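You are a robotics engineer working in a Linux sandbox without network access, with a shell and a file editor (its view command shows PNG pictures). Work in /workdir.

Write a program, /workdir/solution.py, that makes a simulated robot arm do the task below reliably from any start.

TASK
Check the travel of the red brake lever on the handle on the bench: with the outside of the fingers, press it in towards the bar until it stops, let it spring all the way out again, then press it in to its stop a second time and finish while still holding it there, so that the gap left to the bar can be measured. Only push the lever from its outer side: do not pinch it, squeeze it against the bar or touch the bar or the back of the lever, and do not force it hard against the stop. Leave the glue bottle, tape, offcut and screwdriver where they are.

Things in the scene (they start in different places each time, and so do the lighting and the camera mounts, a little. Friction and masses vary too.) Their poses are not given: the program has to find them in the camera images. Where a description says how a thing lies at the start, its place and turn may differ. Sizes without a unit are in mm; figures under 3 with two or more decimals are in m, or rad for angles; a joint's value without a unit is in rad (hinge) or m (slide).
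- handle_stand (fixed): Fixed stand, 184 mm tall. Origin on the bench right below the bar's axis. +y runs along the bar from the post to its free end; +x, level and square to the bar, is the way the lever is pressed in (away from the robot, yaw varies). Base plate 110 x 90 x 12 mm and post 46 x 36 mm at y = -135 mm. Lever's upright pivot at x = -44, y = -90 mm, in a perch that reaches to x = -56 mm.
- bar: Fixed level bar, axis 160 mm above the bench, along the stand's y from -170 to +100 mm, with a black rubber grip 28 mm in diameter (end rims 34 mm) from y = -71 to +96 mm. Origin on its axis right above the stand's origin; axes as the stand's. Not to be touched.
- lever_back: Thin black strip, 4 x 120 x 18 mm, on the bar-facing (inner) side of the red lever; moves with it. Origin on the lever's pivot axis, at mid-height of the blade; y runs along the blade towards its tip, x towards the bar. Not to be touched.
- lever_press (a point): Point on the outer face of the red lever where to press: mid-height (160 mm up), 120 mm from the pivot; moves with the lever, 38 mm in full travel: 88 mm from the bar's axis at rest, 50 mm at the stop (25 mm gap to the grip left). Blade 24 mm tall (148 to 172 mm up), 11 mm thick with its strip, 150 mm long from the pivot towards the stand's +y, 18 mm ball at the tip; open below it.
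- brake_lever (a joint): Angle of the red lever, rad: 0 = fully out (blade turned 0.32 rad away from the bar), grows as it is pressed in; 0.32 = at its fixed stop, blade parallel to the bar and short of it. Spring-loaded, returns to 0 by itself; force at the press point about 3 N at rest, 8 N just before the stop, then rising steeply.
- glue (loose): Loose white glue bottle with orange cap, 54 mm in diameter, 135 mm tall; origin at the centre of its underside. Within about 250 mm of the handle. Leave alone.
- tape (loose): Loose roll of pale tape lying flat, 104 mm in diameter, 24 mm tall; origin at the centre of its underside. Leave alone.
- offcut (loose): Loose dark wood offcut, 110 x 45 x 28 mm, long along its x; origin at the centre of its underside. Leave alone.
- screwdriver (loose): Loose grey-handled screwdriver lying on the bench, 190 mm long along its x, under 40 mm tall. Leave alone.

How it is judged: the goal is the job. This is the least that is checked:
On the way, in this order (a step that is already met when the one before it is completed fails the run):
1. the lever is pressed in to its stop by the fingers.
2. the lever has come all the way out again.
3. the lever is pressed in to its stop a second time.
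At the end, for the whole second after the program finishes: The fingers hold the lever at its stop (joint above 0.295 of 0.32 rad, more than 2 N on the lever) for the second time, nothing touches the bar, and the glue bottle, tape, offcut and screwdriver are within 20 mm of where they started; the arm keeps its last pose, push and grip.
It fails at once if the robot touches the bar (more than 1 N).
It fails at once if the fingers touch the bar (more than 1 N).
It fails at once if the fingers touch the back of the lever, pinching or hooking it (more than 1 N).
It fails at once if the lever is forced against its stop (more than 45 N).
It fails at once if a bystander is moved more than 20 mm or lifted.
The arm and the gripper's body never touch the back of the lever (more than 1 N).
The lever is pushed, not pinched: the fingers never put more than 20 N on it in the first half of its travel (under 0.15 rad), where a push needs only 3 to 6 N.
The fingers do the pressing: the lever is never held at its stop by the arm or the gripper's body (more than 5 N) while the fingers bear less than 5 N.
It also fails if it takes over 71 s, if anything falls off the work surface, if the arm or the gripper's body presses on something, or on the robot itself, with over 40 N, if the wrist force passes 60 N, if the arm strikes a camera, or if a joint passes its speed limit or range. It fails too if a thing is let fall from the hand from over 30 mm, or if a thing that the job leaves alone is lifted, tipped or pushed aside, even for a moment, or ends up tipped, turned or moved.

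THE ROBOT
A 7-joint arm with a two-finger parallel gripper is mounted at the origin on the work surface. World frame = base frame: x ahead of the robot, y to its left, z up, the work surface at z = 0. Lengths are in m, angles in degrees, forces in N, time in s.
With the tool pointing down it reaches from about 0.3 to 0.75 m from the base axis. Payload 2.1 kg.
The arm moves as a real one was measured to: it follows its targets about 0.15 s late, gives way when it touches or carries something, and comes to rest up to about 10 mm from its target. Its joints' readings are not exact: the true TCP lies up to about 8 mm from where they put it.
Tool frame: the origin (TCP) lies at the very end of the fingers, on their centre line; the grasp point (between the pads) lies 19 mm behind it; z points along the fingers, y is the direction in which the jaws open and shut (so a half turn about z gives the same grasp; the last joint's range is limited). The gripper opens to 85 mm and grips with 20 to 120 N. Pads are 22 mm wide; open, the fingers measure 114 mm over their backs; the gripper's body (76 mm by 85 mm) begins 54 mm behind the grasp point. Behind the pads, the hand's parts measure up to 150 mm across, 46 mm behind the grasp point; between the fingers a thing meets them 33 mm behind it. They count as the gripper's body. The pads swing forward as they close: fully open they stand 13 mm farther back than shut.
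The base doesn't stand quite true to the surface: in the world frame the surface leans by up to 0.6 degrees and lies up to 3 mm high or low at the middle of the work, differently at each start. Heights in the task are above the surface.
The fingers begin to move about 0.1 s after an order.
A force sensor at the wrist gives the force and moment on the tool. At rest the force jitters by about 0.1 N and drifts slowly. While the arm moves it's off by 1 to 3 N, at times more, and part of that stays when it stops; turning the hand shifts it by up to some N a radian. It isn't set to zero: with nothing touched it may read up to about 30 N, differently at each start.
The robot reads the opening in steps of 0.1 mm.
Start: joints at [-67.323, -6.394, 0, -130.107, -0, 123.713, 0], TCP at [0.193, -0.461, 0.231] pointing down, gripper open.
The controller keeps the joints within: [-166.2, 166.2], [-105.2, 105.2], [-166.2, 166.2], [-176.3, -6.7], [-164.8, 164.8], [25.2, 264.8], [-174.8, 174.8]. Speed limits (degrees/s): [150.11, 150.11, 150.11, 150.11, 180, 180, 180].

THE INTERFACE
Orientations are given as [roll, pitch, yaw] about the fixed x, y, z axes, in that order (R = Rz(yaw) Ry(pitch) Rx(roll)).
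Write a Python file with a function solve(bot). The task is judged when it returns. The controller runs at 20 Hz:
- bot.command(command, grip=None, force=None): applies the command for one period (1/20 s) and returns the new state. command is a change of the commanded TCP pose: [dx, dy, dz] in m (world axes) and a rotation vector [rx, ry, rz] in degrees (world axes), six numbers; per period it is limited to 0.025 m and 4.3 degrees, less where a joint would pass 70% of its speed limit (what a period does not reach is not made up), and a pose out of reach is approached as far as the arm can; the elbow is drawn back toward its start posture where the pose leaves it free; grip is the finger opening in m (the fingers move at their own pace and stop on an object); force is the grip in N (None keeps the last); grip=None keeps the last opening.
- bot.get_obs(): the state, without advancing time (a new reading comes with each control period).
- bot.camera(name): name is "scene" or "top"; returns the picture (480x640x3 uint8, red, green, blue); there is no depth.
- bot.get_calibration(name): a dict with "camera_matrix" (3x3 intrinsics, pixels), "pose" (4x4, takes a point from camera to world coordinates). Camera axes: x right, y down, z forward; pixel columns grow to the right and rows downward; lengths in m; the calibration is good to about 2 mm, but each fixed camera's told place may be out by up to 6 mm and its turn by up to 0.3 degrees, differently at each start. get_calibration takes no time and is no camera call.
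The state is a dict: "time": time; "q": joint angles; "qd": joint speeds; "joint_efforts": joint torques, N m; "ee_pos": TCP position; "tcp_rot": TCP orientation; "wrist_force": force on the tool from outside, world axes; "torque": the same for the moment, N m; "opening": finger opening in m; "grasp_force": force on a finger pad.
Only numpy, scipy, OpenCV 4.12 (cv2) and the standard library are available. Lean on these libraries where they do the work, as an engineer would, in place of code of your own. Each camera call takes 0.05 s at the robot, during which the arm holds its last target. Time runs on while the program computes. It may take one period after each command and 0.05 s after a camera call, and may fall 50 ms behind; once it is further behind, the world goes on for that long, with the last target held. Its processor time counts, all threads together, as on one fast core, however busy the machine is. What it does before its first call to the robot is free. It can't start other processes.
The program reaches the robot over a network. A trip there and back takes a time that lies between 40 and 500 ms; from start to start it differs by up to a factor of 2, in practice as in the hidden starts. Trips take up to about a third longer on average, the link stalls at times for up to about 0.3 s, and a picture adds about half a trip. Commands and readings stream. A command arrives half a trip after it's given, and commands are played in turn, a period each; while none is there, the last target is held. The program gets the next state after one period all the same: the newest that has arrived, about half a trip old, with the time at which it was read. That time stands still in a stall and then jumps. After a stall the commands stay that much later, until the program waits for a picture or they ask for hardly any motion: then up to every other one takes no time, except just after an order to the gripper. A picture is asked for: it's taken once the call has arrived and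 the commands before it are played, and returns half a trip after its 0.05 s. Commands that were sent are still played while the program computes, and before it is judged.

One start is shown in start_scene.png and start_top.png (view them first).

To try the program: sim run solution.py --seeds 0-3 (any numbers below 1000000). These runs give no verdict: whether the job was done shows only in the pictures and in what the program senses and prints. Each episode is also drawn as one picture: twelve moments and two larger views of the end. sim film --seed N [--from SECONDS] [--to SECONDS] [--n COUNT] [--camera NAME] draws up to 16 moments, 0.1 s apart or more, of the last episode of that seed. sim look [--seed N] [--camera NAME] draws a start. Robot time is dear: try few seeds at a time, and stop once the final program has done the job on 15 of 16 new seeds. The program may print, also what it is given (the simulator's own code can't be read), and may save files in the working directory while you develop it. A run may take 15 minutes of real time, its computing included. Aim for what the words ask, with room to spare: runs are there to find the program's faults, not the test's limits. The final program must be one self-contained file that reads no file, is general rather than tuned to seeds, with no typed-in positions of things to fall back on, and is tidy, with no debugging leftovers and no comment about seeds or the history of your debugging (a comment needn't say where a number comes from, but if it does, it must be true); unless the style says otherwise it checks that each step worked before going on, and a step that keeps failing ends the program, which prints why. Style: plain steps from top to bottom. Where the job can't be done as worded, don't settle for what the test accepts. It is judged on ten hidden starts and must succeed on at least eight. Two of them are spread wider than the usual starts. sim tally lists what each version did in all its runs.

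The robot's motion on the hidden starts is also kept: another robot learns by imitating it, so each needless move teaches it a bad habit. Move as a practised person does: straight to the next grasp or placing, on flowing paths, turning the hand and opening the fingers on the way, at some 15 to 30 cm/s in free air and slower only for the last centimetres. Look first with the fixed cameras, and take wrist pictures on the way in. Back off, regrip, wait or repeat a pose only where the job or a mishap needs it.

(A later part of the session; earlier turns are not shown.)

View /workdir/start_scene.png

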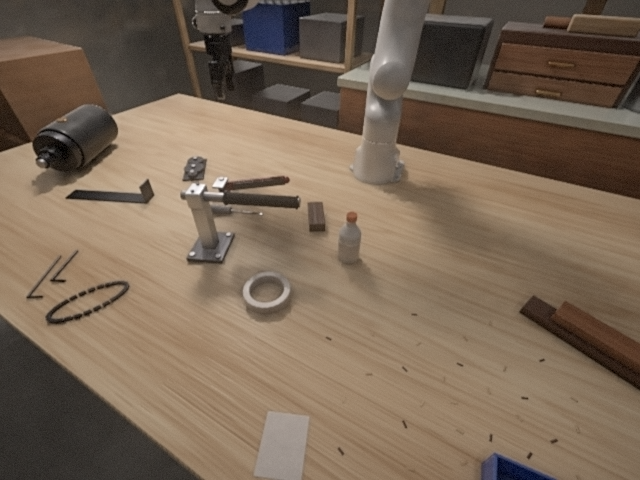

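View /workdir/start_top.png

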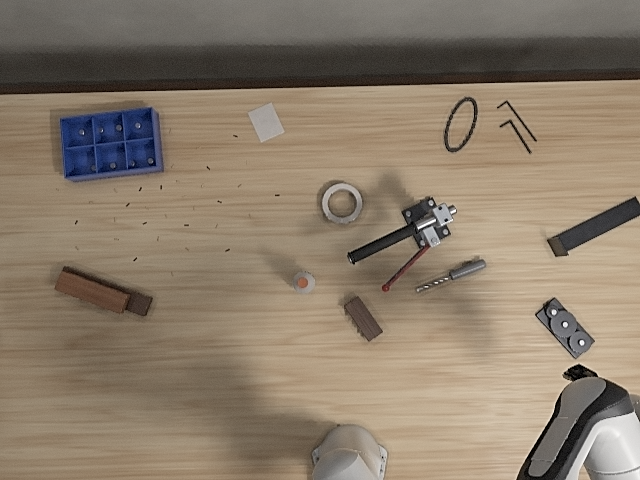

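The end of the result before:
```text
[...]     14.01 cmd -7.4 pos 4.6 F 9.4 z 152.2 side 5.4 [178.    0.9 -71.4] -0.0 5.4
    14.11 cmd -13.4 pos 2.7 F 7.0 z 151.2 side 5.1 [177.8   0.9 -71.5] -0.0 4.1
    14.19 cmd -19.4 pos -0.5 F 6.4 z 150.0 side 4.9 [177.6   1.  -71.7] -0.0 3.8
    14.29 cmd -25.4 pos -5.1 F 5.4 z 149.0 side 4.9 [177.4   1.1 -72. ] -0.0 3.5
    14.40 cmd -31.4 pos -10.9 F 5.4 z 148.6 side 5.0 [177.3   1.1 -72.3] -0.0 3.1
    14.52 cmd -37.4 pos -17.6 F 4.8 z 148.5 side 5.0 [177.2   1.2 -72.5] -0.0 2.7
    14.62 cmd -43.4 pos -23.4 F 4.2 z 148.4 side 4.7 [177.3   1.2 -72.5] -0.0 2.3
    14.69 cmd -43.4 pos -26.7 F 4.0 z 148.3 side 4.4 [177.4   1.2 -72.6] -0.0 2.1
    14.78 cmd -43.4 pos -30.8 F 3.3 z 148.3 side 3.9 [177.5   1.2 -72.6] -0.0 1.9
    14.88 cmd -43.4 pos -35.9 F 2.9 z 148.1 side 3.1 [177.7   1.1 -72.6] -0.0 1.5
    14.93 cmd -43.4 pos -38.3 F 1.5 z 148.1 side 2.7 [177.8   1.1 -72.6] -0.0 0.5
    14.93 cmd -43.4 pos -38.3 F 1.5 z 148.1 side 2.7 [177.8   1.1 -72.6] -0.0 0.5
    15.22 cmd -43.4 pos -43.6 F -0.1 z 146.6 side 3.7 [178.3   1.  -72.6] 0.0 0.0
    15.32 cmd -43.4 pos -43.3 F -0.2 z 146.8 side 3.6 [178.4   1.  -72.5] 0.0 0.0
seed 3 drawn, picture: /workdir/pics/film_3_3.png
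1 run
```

```bash
cd /workdir; python3 -c "
import pickle,cv2,numpy as np
d=pickle.load(open('data/contact2.pkl','rb'))
cv2.imwrite('v.png',np.hstack([cv2.resize(d[k][110:270,210:370,::-1],None,fx=4,fy=4,interpolation=cv2.INTER_CUBIC) for k in ('scene','scene2','scene3')]))"
```

View /workdir/v.png

View /workdir/pics/film_3_3.png

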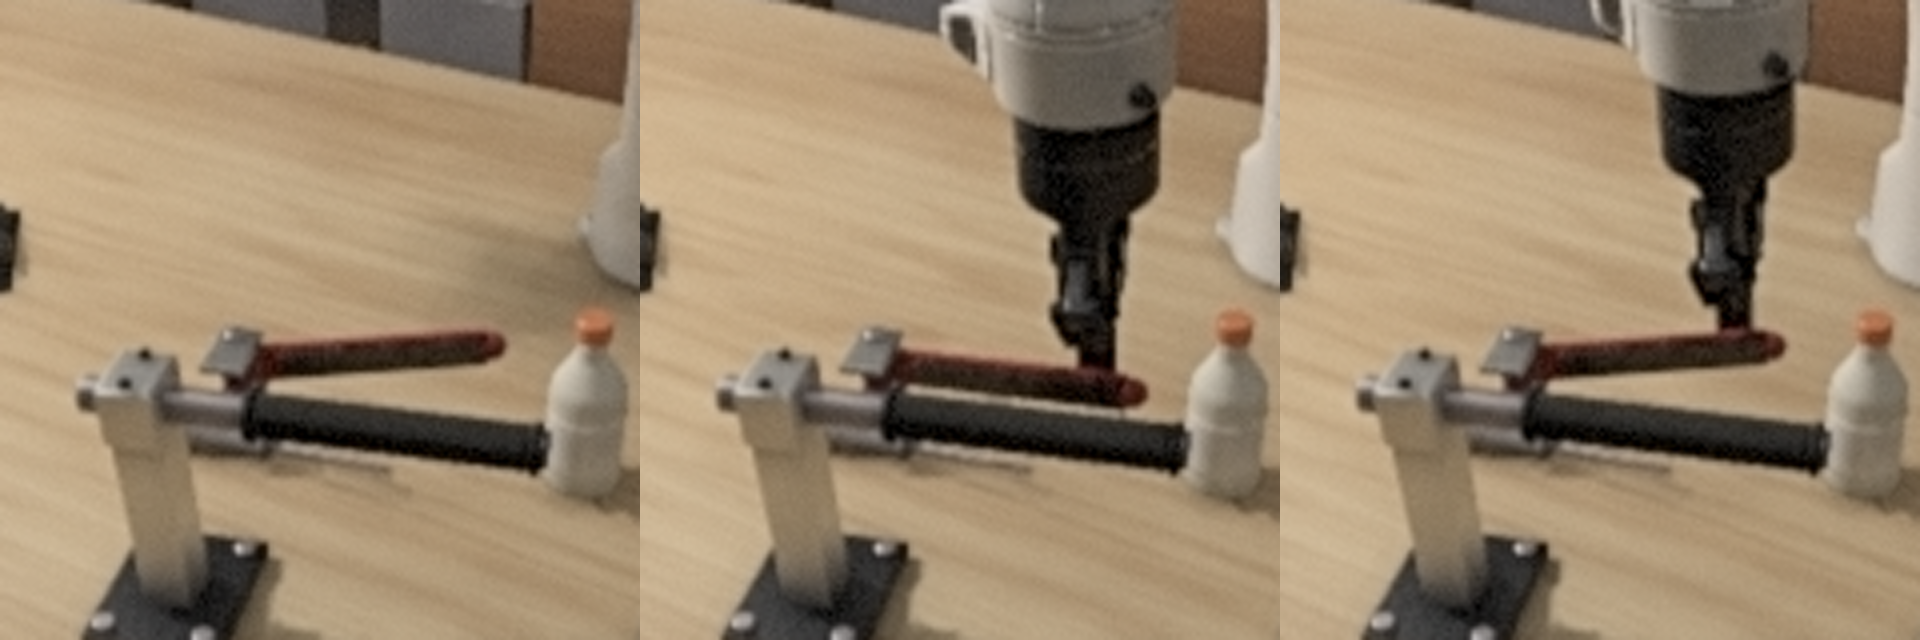

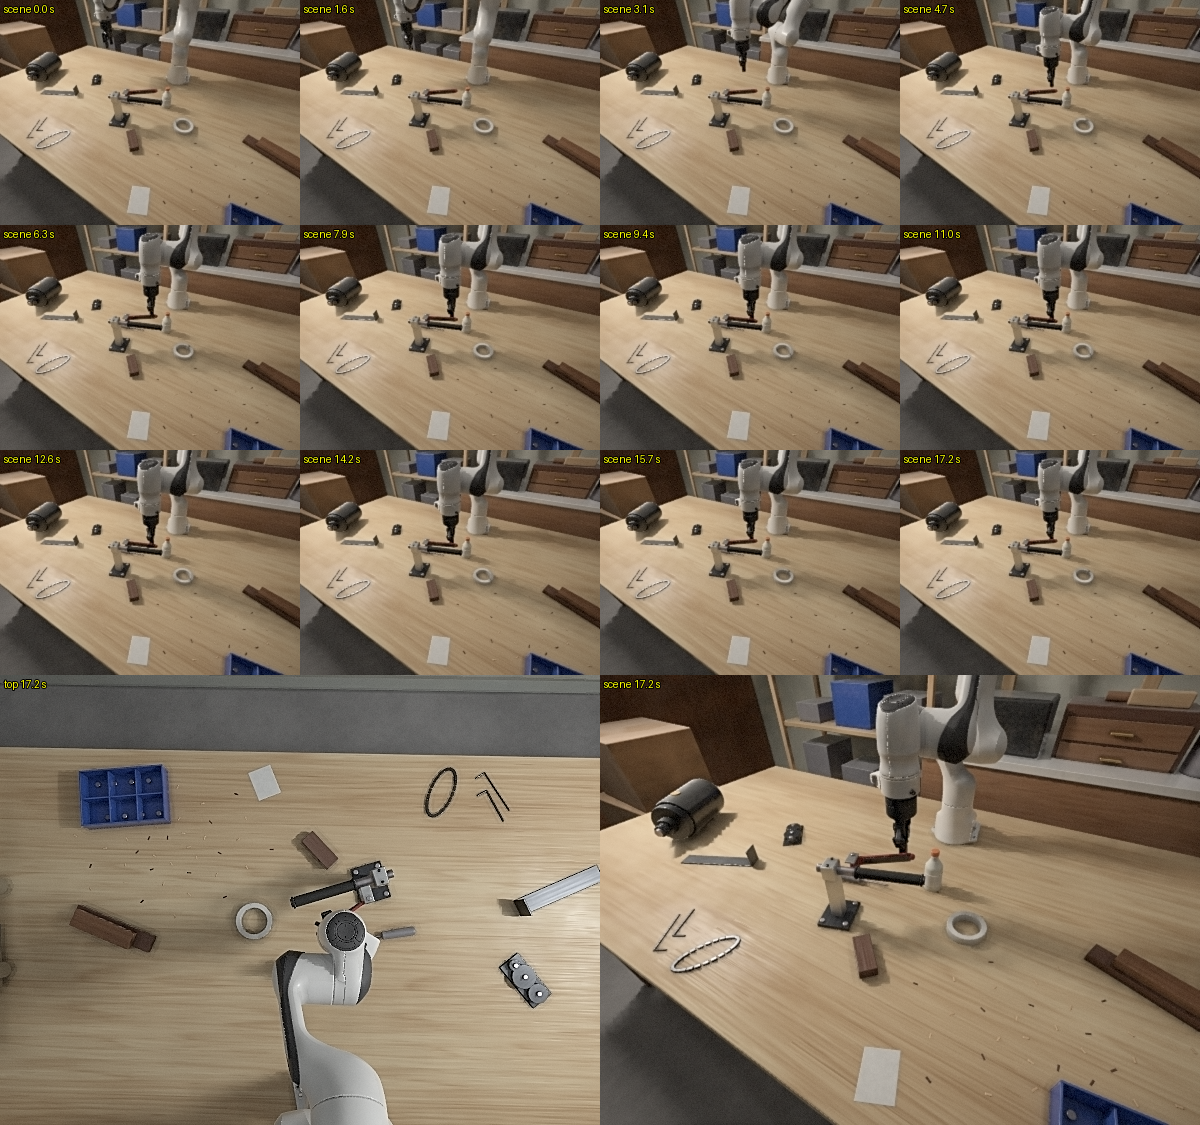

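```bash
cd /workdir; cat > solution.py <<'E'
"""Press the brake lever to its stop, let it spring out, then press it again and hold it.

The hand points down and pushes with the back of its shut fingers. The top camera finds the
handle, the wrist force finds the stop, and the scene camera confirms the lever's angle.
Lengths are in m, forces in N, angles in rad unless a name says otherwise.
"""
import cv2
import numpy as np
from scipy.interpolate import BPoly
from scipy.ndimage import map_coordinates
from scipy.optimize import minimize

# The handle, in the stand's frame.
PIVOT = np.array([-0.044, -0.090])
BALL = np.array([0.0, 0.150])           # from the pivot, along the lever
PRESS_AT_STOP = np.array([-0.050, 0.030])
TRAVEL = 0.32
BAR_HEIGHT = 0.160
BLADE_TOP = 0.170

# The hand.
PERIOD = 0.05
FINGER_BACK = 0.0145                    # from the TCP to the back of a shut finger
TIP_HEIGHT = 0.149                      # the pads cover the blade, the linkage stays above it
GRIP_FORCE = 60.0
LAST_JOINT_MAX_DEG = 160.0

# Depths are places along the line of the push, counted from the lever's stop.
ENTRY_DEPTH = -0.065                    # where the reach runs into the push
FREE_DEPTH = -0.046                     # the fingers are off the lever
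RELEASE_DEPTH = -0.058
CREEP_DEPTH = 0.012                     # the arm gives way, so its target runs ahead of it
MAX_DEPTH = 0.060
DEPTH_TOLERANCE = 0.025                 # of the stop as felt against the stop as seen

REACH_SPEED = 0.26
PRESS_SPEED = 0.06
RELEASE_SPEED = 0.12
CREEP_SPEED = 0.013
ACCELERATION = 0.4

STOP_FORCE = 11.5                       # the spring alone gives 8 N at most
MAX_FORCE = 25.0
ANGLE_TOLERANCE = 0.04
TRIES = 3


class StepFailed(Exception):
    """A step did not work; the message says why."""


# ---------------------------------------------------------------- seeing

def turn(points, angle):
    """Turn 2-D points about the vertical. An array of angles is broadcast against them."""
    x, y = np.moveaxis(np.asarray(points, float), -1, 0)
    cos, sin = np.cos(angle), np.sin(angle)
    return np.stack([cos * x - sin * y, sin * x + cos * y], axis=-1)


def lever_to_stand(points, angle):
    return PIVOT + turn(points, TRAVEL - angle)


def stand_to_world(points, stand):
    """stand is (x, y, yaw), or an array of such poses."""
    return stand[..., None, :2] + turn(points, stand[..., None, 2])


def grid(xs, ys):
    return np.array([(x, y) for x in xs for y in ys])


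# Points on the lever and the grip, and just beside and beyond them.
ON_LEVER = grid([-0.002], [*np.linspace(0.03, 0.15, 13), 0.150, 0.154, 0.154])
BY_LEVER = np.vstack([grid([-0.016, 0.012], np.linspace(0.04, 0.14, 11)),
                      grid([-0.006, -0.002, 0.002], [0.164, 0.168])])
ON_GRIP = np.vstack([grid([-0.009, 0.009], np.linspace(-0.05, 0.08, 8)),
                     grid([-0.009, 0.0, 0.009], [0.091])])
BY_GRIP = np.vstack([grid([-0.020, 0.020], np.linspace(-0.04, 0.08, 8)),
                     grid([-0.009, 0.0, 0.009], [0.106])])


class Picture:
    """A camera picture as maps of redness and darkness that can be read at world points."""

    def __init__(self, bot, name):
        image = cv2.GaussianBlur(bot.camera(name).astype(np.float32), (0, 0), 0.8)
        red, green, blue = cv2.split(np.log(image + 12))
        self.redness = red - green + np.minimum(blue - green, 0)    # low on wood and on orange
        self.darkness = -(red + green + blue) / 3
        calibration = bot.get_calibration(name)
        self.projection = calibration["camera_matrix"] @ np.linalg.inv(calibration["pose"])[:3]

    def homography(self, height):
        """From the level plane at this height to pixels."""
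        x, y, z, offset = self.projection.T
        return np.column_stack([x, y, z * height + offset])

    def mean(self, values, points, height):
        pixels = cv2.perspectiveTransform(points.reshape(-1, 1, 2), self.homography(height))
        columns, rows = np.moveaxis(pixels.reshape(points.shape), -1, 0)
        return map_coordinates(values, [rows, columns], order=1, mode="nearest").mean(axis=-1)

    def lever_contrast(self, stand, angle=0.0):
        """How much redder than its surroundings the place of the lever is."""
        on, by = (stand_to_world(lever_to_stand(p, angle), stand) for p in (ON_LEVER, BY_LEVER))
        return self.mean(self.redness, on, BLADE_TOP) - self.mean(self.redness, by, BLADE_TOP)

    def grip_contrast(self, stand):
        """How much darker than its surroundings the place of the grip is."""
        on, by = (stand_to_world(p, stand) for p in (ON_GRIP, BY_GRIP))
        return self.mean(self.darkness, on, BAR_HEIGHT) - self.mean(self.darkness, by, BAR_HEIGHT)


def best_pose(score, guesses):
    """Refine the stand pose that scores highest among the guesses."""
    guess = guesses[np.argmax(score(guesses))]
    simplex = guess + np.vstack([np.zeros(3), np.diag([0.004, 0.004, 0.03])])
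    options = {"initial_simplex": simplex, "xatol": 2e-4, "fatol": 1e-3}
    return minimize(lambda pose: -score(pose), guess, method="Nelder-Mead", options=options).x


def fit_stand(top):
    """Try the reddest spots as the lever's ball, at every yaw that faces away from the robot."""
    spots = cv2.morphologyEx(top.redness, cv2.MORPH_TOPHAT, np.ones((13, 13), np.uint8))
    rows, columns = np.unravel_index(np.argsort(spots, axis=None)[-400:], spots.shape)
    pixels = np.column_stack([columns, rows]).astype(float)[:, None]
    balls = cv2.perspectiveTransform(pixels, np.linalg.inv(top.homography(BLADE_TOP)))
    yaws = np.radians(np.arange(-88, 90, 4))
    origins = balls - turn(lever_to_stand(BALL, 0.0), yaws)
    guesses = np.dstack([origins, np.broadcast_to(yaws, origins.shape[:2])]).reshape(-1, 3)
    return best_pose(lambda pose: top.lever_contrast(pose) + top.grip_contrast(pose) / 2, guesses)


def find_handle(bot):
    """The stand's pose from the top camera, and the same as the scene camera sees it."""
    shifts = np.pad(grid(*[np.linspace(-0.03, 0.03, 21)] * 2), ((0, 0), (0, 1)))
    for _ in range(TRIES):
        top, scene = Picture(bot, "top"), Picture(bot, "scene")
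        stand = fit_stand(top)
        stand_in_scene = best_pose(scene.lever_contrast, stand + shifts)
        if (top.lever_contrast(stand) > 0.12 and top.grip_contrast(stand) > 0.3
                and scene.lever_contrast(stand_in_scene) > 0.05):
            return stand, stand_in_scene
    raise StepFailed("the cameras do not show the red lever beside the black grip")


def lever_angle(bot, stand_in_scene):
    scene = Picture(bot, "scene")
    angles = np.arange(-0.1, TRAVEL + 0.1, 0.005)
    return max(angles, key=lambda angle: scene.lever_contrast(stand_in_scene, angle))


# ---------------------------------------------------------------- moving

def paced(length, start_speed, top_speed, end_speed):
    """The distance covered after each period of a move that speeds up and slows down evenly."""
    covered, speed = 0.0, start_speed
    while covered < length:
        braking = np.sqrt(end_speed ** 2 + 2 * ACCELERATION * (length - covered))
        speed = min(speed + ACCELERATION * PERIOD, top_speed, braking)
        covered = min(covered + speed * PERIOD, length)
        yield covered


class Hand:
    """The shut hand, pointing down, and the level line along which it pushes the lever."""

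    def __init__(self, bot, stand):
        self.bot = bot
        self.states = [bot.get_obs()]
        self.target = np.array(self.states[-1]["ee_pos"])
        self.yaw_deg = self.states[-1]["tcp_rot"][2]
        self.force_zero = np.array(self.states[-1]["wrist_force"])
        # The line is the chord of the press point's arc.
        self.inward = np.append(turn([1.0, 0.0], stand[2] + TRAVEL / 2), 0.0)
        self.stop = np.append(stand_to_world(PRESS_AT_STOP - [FINGER_BACK, 0], stand), TIP_HEIGHT)
        # The back of a finger lies flat on the blade at the stop, if the last joint allows.
        bearing_deg = np.degrees(np.arctan2(self.stop[1], self.stop[0]))
        self.push_yaw_deg = max(np.degrees(stand[2]) - 90, bearing_deg - LAST_JOINT_MAX_DEG)

    def step(self, target, yaw_deg):
        change = [*(target - self.target), 0.0, 0.0, yaw_deg - self.yaw_deg]
        self.states.append(self.bot.command(change, grip=0.0, force=GRIP_FORCE))
        self.target, self.yaw_deg = target, yaw_deg

    def step_to_depth(self, depth):
        self.step(self.stop + depth * self.inward, self.push_yaw_deg)

    def hold(self, periods):
        for _ in range(periods):
            self.step(self.target, self.yaw_deg)

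    def target_depth(self):
        return (self.target - self.stop) @ self.inward

    def depth(self):
        return (self.states[-1]["ee_pos"] - self.stop) @ self.inward

    def recent(self, key, count):
        return np.array([state[key] for state in self.states[-count:]])

    def zero_force(self, count):
        self.force_zero = np.median(self.recent("wrist_force", count), axis=0)

    def push(self):
        """The force with which the hand presses inward."""
        return (self.force_zero - np.median(self.recent("wrist_force", 3), axis=0)) @ self.inward

    def is_blocked(self):
        """The push is more than the spring's, and the hand has ceased to advance."""
        return self.push() > STOP_FORCE and np.ptp(self.recent("ee_pos", 4) @ self.inward) < 0.001


def reach(hand):
    """Swing in to the lever's outer side, shutting and turning the hand, and keep moving."""
    start, start_yaw_deg = hand.target, hand.yaw_deg
    entry = hand.stop + ENTRY_DEPTH * hand.inward
    run_in = entry - 0.08 * hand.inward
    run_out = start + 0.5 * (run_in - start) * [1, 1, 0]
    curve = BPoly(np.array([start, run_out, run_in, entry])[:, None], [0, 1])
    knots = np.linspace(0, 1, 200)
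    arc = np.append(0, np.cumsum(np.linalg.norm(np.diff(curve(knots), axis=0), axis=1)))
    for covered in paced(arc[-1], 0.0, REACH_SPEED, PRESS_SPEED):
        share = covered / arc[-1]
        turned = share ** 2 * (3 - 2 * share)
        hand.step(curve(np.interp(covered, arc, knots)),
                  start_yaw_deg + turned * (hand.push_yaw_deg - start_yaw_deg))
    hand.zero_force(8)
    if hand.states[-1]["opening"] > 0.005:
        raise StepFailed("the fingers did not shut")


def back_off(hand, depth):
    start = hand.target_depth()
    for covered in paced(start - depth, 0.0, RELEASE_SPEED, 0.0):
        hand.step_to_depth(start - covered)


def press(hand, start_speed, creep_depth):
    """Push briskly as far as creep_depth, then creep on until the stop is felt."""
    start = hand.target_depth()
    brisk = [start + covered
             for covered in paced(creep_depth - start, start_speed, PRESS_SPEED, CREEP_SPEED)]
    creep = np.arange(creep_depth, MAX_DEPTH, CREEP_SPEED * PERIOD)[1:]
    for depth in [*brisk, *creep]:
        hand.step_to_depth(depth)
        if hand.is_blocked() and abs(hand.depth()) < DEPTH_TOLERANCE:
            return
        untouched = hand.push() < 1.5 and hand.states[-1]["grasp_force"] < 0.5
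        if hand.push() > MAX_FORCE or (hand.depth() > 0 and untouched):
            break
    reason = (f"the stop was not felt: {hand.push():.0f} N at "
              f"{1000 * hand.depth():+.0f} mm from where it was expected")
    back_off(hand, ENTRY_DEPTH)
    raise StepFailed(reason)


def release(hand, stop_depth, stand_in_scene):
    """Draw back until the fingers are off the lever, and see that it has come all the way out."""
    for attempt in range(TRIES):
        back_off(hand, stop_depth + RELEASE_DEPTH - 0.008 * attempt)
        hand.hold(3)
        angle = lever_angle(hand.bot, stand_in_scene)
        hand.hold(1)
        if angle < ANGLE_TOLERANCE and hand.depth() < stop_depth + FREE_DEPTH:
            hand.zero_force(1)
            return
    raise StepFailed(f"the lever did not come all the way out: it is seen at {angle:.2f} rad")


def confirm_hold(hand, stand_in_scene):
    for _ in range(TRIES):
        angle = lever_angle(hand.bot, stand_in_scene)
        hand.hold(3)
        if angle > TRAVEL - ANGLE_TOLERANCE and hand.is_blocked():
            return
    raise StepFailed(f"the hold is not confirmed: {angle:.2f} rad seen, {hand.push():.0f} N felt")


# ---------------------------------------------------------------- the job

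def solve(bot):
    try:
        # 1. Find the handle.
        stand, stand_in_scene = find_handle(bot)
        hand = Hand(bot, stand)

        # 2. Reach for the lever and, in the same motion, press it to its stop.
        reach(hand)
        press(hand, PRESS_SPEED, CREEP_DEPTH)
        stop_depth = hand.depth()

        # 3. Let it spring all the way out.
        release(hand, stop_depth, stand_in_scene)

        # 4. Press it to its stop again, which is now known by feel, and stay there.
        press(hand, 0.0, stop_depth + CREEP_DEPTH)
        confirm_hold(hand, stand_in_scene)
        print(f"Holding the lever at its stop for the second time, with {hand.push():.0f} N.")
    except StepFailed as failure:
        print(f"Stopped: {failure}.")
E
cat > tail_dbg.py <<'E'

import pickle, os
_solve, _la, _Hand, _press, _fh = solve, lever_angle, Hand, press, find_handle
D = {'pics': [], 'cmd': []}
def find_handle(bot):
    r = _fh(bot); D['st'] = r; print('stand', r[0].round(3), 'scene-top', (r[1]-r[0]).round(3)); return r
def lever_angle(bot, s):
    a = _la(bot, s); print('  angle %.3f t %.2f' % (a, bot.get_obs()['time'])); return a
class Hand(_Hand):
    def __init__(s, *a): super().__init__(*a); D['h'] = s
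    def step(s, t, y): super().step(t, y); D['cmd'].append(s.target_depth())
def press(h, *a):
    n = len(h.states); _press(h, *a); o = h.states[-1]
    c = [s for s in h.states[n:] if s['grasp_force'] > .5]
    e = lambda o: np.round(1e3*np.array([(o['ee_pos']-h.stop)@h.inward, np.cross(h.inward, o['ee_pos']-h.stop)[2], o['ee_pos'][2]]), 1)
    print('  press t %.2f first contact' % o['time'], e(c[0]) if c else None, 'stop', e(o), 'cmd %.1f F %.1f pad %.1f q7 %.0f' % (1e3*h.target_depth(), h.push(), o['grasp_force'], o['q'][6]))
class Spy:
    def __init__(s, b): s.b = b
    def __getattr__(s, k): return getattr(s.b, k)
    def camera(s, n):
        i = s.b.camera(n); D['pics'].append((n, i, s.b.get_calibration(n))); return i
def solve(bot):
    _solve(Spy(bot))
    h = D.pop('h'); D.update(states=h.states, stop=h.stop, inward=h.inward)
    print('  pad end %.1f max %.1f' % (h.states[-1]['grasp_force'], max(s['grasp_force'] for s in h.states)))
    pickle.dump(D, open('data/run_%.3f_%.3f.pkl' % tuple(D['st'][0][:2]), 'wb'))
E
cat solution.py tail_dbg.py > dbg.py
cat > tp2.py <<'E'
import pickle,cv2,numpy as np,solution as S
class B:
    def __init__(s,p): s.p=p
    def camera(s,n): return s.p[n]
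    def get_calibration(s,n): return s.p[n+'_cal']
d=pickle.load(open('data/contact2.pkl','rb'))
st,ss=S.find_handle(B(d)); print(st,ss)
for k in('scene','scene2','scene3'): print(S.lever_angle(B({**d,'scene':d[k]}),ss))
for s in range(1,13):
    t=S.Picture(B({**d,'top':cv2.imread(f'pics/look_{5+2*s}.png')[...,::-1]}),'top'); p=S.fit_stand(t); print(p.round(3),t.lever_contrast(p),t.grip_contrast(p))
E
python3 tp2.py && sim run dbg.py --seeds 9-11
```

```text
[0.52611708 0.01091518 0.32556378] [0.5414057  0.0135694  0.30631911]
8.326672684688674e-17
0.3100000000000004
0.015000000000000097
[0.526 0.05  0.658] 0.38060707 1.2879865
[ 0.64  -0.074 -0.058] 0.47726223 1.0902493
[0.526 0.011 0.327] 0.4418455 1.0722017
[ 0.61  -0.004 -0.338] 0.45574927 1.4118278
[0.52  0.147 0.271] 0.419004 1.3880134
[0.583 0.032 0.047] 0.31306157 0.9096966
[ 0.478 -0.019 -0.393] 0.461673 1.3499272
[ 0.516  0.019 -0.215] 0.48295975 1.2990239
[ 0.661 -0.016  0.645] 0.44441184 1.2813766
[ 0.582 -0.04  -0.392] 0.34022272 1.1206713
[ 0.513  0.009 -0.521] 0.46600032 1.2691183
[ 0.659  0.03  -0.097] 0.49224016 1.3861234
seed 9: ran (10.51 s, 0.13 s of it while the program computed)
  peaks (forces smoothed over 0.04 s; joint_speed as a share of its limit): {'wrist_N': 14.72, 'joint_speed': 0.17}
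  printed:
    stand [ 0.684 -0.041  0.596] scene-top [ 0.002  0.003 -0.004]
      press t 5.03 first contact [-45.8   3.9 150.2] stop [ -2.8   6.3 150.9] cmd 20.5 F 11.6 pad 6.0 q7 54
      angle 0.010 t 6.38
      press t 8.58 first contact [-44.5   4.1 150.5] stop [ -3.    5.7 150.3] cmd 20.9 F 11.8 pad 6.0 q7 52
      angle 0.315 t 8.88
    Holding the lever at its stop for the second time, with 14 N.
      pad end 7.1 max 7.1
seed 10: ran (11.61 s, 0.12 s of it while the program computed)
  peaks (forces smoothed over 0.04 s; joint_speed as a share of its limit): {'wrist_N': 17.89, 'joint_speed': 0.34}
  printed:
    stand [ 0.582 -0.069 -0.39 ] scene-top [ 0.001  0.003 -0.037]
      press t 6.04 first contact [-35.1  -1.  151.5] stop [  5.4   0.4 151.8] cmd 31.5 F 11.8 pad 6.5 q7 111
      angle -0.005 t 7.59
      press t 9.69 first contact [-35.6  -4.  152.5] stop [  5.   -1.9 152.3] cmd 27.8 F 11.7 pad 6.0 q7 111
      angle 0.305 t 10.00
    Holding the lever at its stop for the second time, with 14 N.
      pad end 7.2 max 8.4
seed 11: ran (12.7 s, 0.13 s of it while the program computed)
  peaks (forces smoothed over 0.04 s; joint_speed as a share of its limit): {'wrist_N': 18.23, 'joint_speed': 0.35}
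  printed:
    stand [ 0.526  0.004 -0.553] scene-top [ 0.011  0.001 -0.064]
      press t 6.83 first contact [-27.4  -5.2 151.7] stop [  9.7  -3.8 152.4] cmd 34.7 F 11.5 pad 6.1 q7 127
      angle 0.000 t 8.41
      press t 10.67 first contact [-27.3  -4.9 152.1] stop [  9.7  -3.6 152.6] cmd 34.0 F 12.0 pad 6.2 q7 128
      angle 0.285 t 11.05
    Holding the lever at its stop for the second time, with 15 N.
      pad end 7.6 max 8.1
seed 9 drawn, picture: /workdir/pics/film_6_9.png
seed 10 drawn, picture: /workdir/pics/film_6_10.png
seed 11 drawn, picture: /workdir/pics/film_6_11.png
3 run
```

View /workdir/pics/film_6_11.png

```bash
cd /workdir; cat > show.py <<'E'
import pickle,cv2,numpy as np,glob,os,sys,solution as S
n=int(sys.argv[1]); fs=sorted(glob.glob('data/run_*'),key=os.path.getmtime)[-n:]
rows=[]
for f in fs:
    d=pickle.load(open(f,'rb')); r=[]
    sc=[p for p in d['pics'] if p[0]=='scene']
    for (_,img,cal),a in zip([sc[0],sc[-2],sc[-1]],(0,0,.32)):
        class B:
            camera=lambda s,n:img
            get_calibration=lambda s,n:cal
        P=S.Picture(B(),'scene'); ss=d['st'][1]
        px=cv2.perspectiveTransform(S.stand_to_world(S.lever_to_stand(S.ON_LEVER,a),ss)[:,None],P.homography(S.BLADE_TOP))[:,0]
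        if not r: c=px[6].astype(int)
        big=cv2.resize(img[c[1]-45:c[1]+35,c[0]-60:c[0]+60,::-1],None,fx=5,fy=5,interpolation=cv2.INTER_CUBIC)
        for q in px: cv2.circle(big,tuple(((q-c+[60,45]+.5)*5).astype(int)),1,(0,255,0),-1)
        cv2.putText(big,f[9:-4]+' %.2f'%P.lever_contrast(ss,a),(5,20),0,.6,(255,255,255),2)
        r.append(big)
    rows.append(np.hstack(r))
cv2.imwrite('v.png',np.vstack(rows))
E
python3 show.py 3; python3 -c "
import pickle,glob,numpy as np
d=pickle.load(open(glob.glob('data/run_0.526*')[0],'rb'))
u=d['inward'];f0=d['states'][0]['wrist_force']
for c,o in list(zip(d['cmd'],d['states'][1:]))[40::3]: print('%.2f cmd %.0f pos %.1f side %.1f z %.1f F %.1f pad %.1f'%(o['time'],c*1e3,1e3*(o['ee_pos']-d['stop'])@u,1e3*np.cross(u,o['ee_pos']-d['stop'])[2],1e3*o['ee_pos'][2],(f0-o['wrist_force'])@u,o['grasp_force']))"
```

View /workdir/v.png

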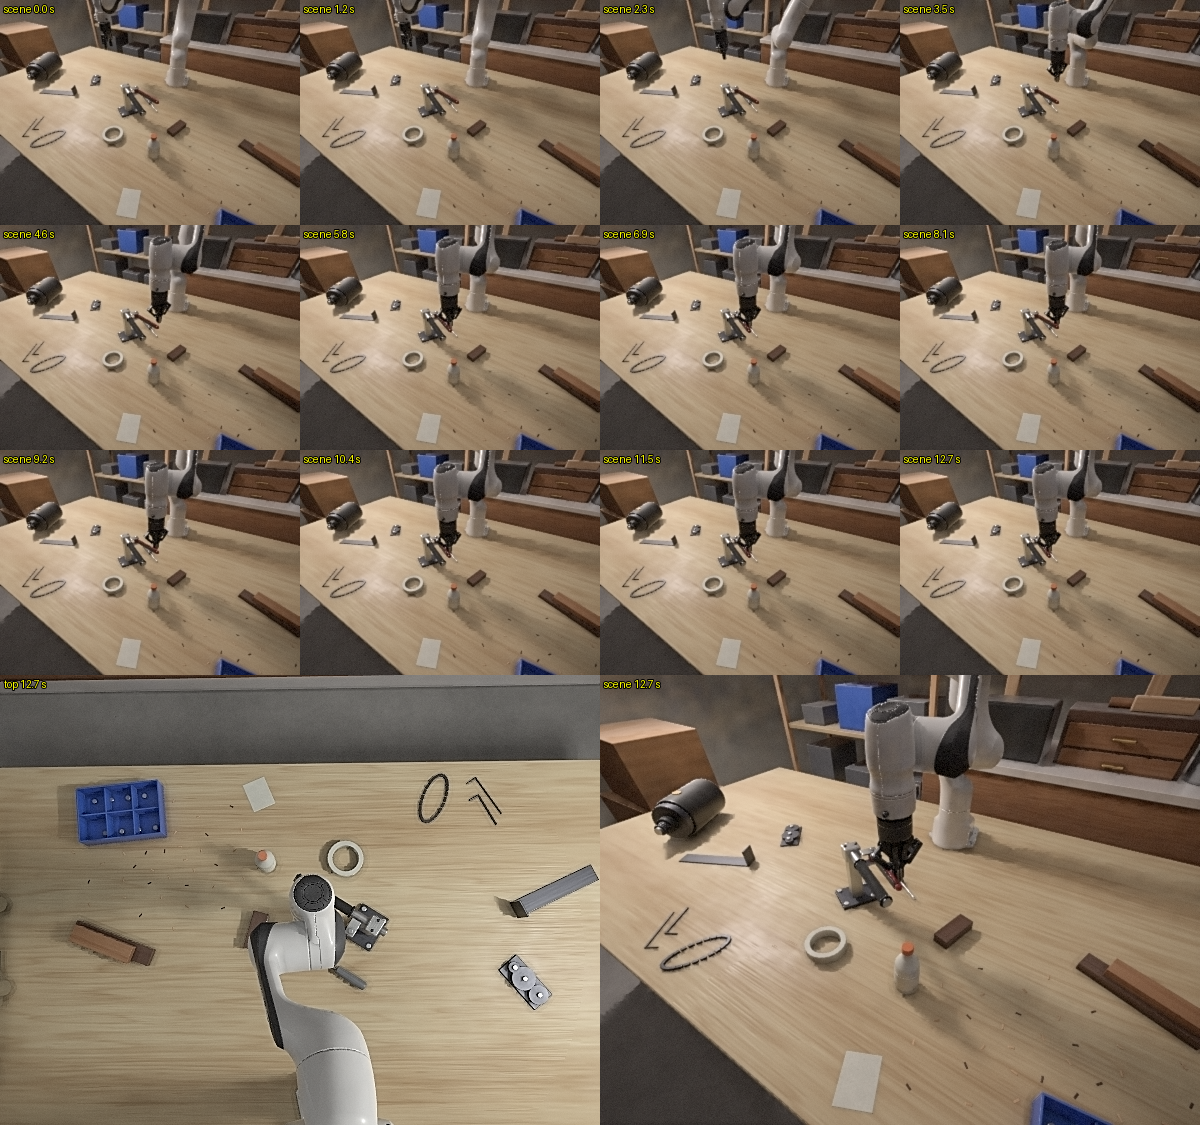

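```text
2.94 cmd -112 pos -104.5 side -241.5 z 197.0 F -0.1 pad 0.0
3.07 cmd -112 pos -108.1 side -209.1 z 192.2 F 0.3 pad 0.0
3.17 cmd -108 pos -112.4 side -181.5 z 187.5 F 1.0 pad 0.0
3.38 cmd -101 pos -119.1 side -132.7 z 180.4 F 1.3 pad 0.0
3.52 cmd -87 pos -118.1 side -100.8 z 175.9 F 0.0 pad 0.0
3.68 cmd -70 pos -113.3 side -65.1 z 168.7 F 1.9 pad 0.0
3.72 cmd -62 pos -111.7 side -57.0 z 167.0 F 1.8 pad 0.0
3.98 cmd -53 pos -92.1 side -10.7 z 156.5 F 0.6 pad 0.0
4.12 cmd -44 pos -83.3 side -3.9 z 150.7 F 0.5 pad 0.0
4.28 cmd -35 pos -74.1 side -3.5 z 149.2 F 1.0 pad 0.0
4.42 cmd -26 pos -65.0 side -5.0 z 151.1 F 0.3 pad 0.0
4.58 cmd -17 pos -55.7 side -6.3 z 152.3 F 1.0 pad 0.0
4.72 cmd -8 pos -47.2 side -6.2 z 152.3 F 1.2 pad 0.0
4.88 cmd 1 pos -38.1 side -5.9 z 152.0 F 0.5 pad 0.0
5.00 cmd 10 pos -31.1 side -5.6 z 151.9 F 0.2 pad 0.0
5.18 cmd 13 pos -21.7 side -4.2 z 151.7 F 4.9 pad 2.1
5.28 cmd 15 pos -17.3 side -3.7 z 151.8 F 5.1 pad 2.4
5.49 cmd 17 pos -5.6 side -3.0 z 151.9 F 6.6 pad 3.2
5.63 cmd 19 pos 1.8 side -3.1 z 151.9 F 7.8 pad 3.7
5.78 cmd 21 pos 4.4 side -3.3 z 152.1 F 8.3 pad 3.9
5.92 cmd 23 pos 4.6 side -3.3 z 152.1 F 8.4 pad 3.9
6.07 cmd 25 pos 5.7 side -3.4 z 152.1 F 8.8 pad 4.0
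6.22 cmd 27 pos 7.2 side -3.5 z 152.2 F 9.2 pad 4.2
6.39 cmd 29 pos 8.6 side -3.7 z 152.2 F 9.8 pad 4.4
6.53 cmd 31 pos 9.6 side -3.8 z 152.2 F 11.3 pad 5.3
6.68 cmd 33 pos 9.6 side -3.8 z 152.3 F 12.0 pad 5.5
6.83 cmd 35 pos 9.7 side -3.8 z 152.4 F 13.1 pad 6.1
6.98 cmd 29 pos 9.8 side -3.9 z 152.5 F 14.1 pad 6.7
7.11 cmd 14 pos 9.8 side -3.9 z 152.5 F 15.4 pad 7.3
7.27 cmd -4 pos 9.9 side -4.0 z 152.6 F 16.6 pad 7.9
7.42 cmd -22 pos 9.7 side -4.0 z 152.6 F 15.5 pad 7.3
7.58 cmd -40 pos 8.7 side -3.6 z 152.0 F 9.4 pad 4.5
7.73 cmd -48 pos -0.1 side -1.6 z 148.7 F 6.3 pad 3.5
7.86 cmd -48 pos -13.9 side -0.9 z 146.2 F 4.9 pad 2.6
8.54 cmd -45 pos -48.3 side -4.0 z 146.3 F 0.4 pad 0.0
8.72 cmd -36 pos -48.4 side -3.8 z 146.3 F 0.7 pad 0.0
8.87 cmd -27 pos -47.9 side -3.7 z 146.4 F 0.5 pad 0.0
8.97 cmd -18 pos -46.0 side -4.5 z 146.9 F 1.0 pad 0.0
9.16 cmd -9 pos -38.0 side -6.2 z 150.8 F 0.6 pad 0.0
9.32 cmd -0 pos -29.4 side -5.3 z 152.3 F 1.0 pad 0.0
9.43 cmd 9 pos -24.2 side -4.2 z 151.9 F 4.5 pad 1.9
9.62 cmd 18 pos -14.2 side -2.9 z 152.1 F 5.9 pad 2.6
9.78 cmd 22 pos -6.0 side -2.5 z 152.1 F 7.0 pad 3.1
9.91 cmd 24 pos 1.5 side -2.6 z 152.2 F 8.2 pad 3.6
10.02 cmd 26 pos 6.4 side -3.0 z 152.3 F 8.6 pad 4.0
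10.22 cmd 28 pos 9.5 side -3.4 z 152.4 F 9.8 pad 4.5
10.38 cmd 30 pos 9.6 side -3.4 z 152.5 F 10.8 pad 4.9
10.52 cmd 32 pos 9.6 side -3.5 z 152.5 F 11.9 pad 5.5
10.67 cmd 34 pos 9.7 side -3.6 z 152.6 F 13.3 pad 6.2
11.18 cmd 34 pos 9.8 side -3.7 z 152.7 F 15.9 pad 7.6
```

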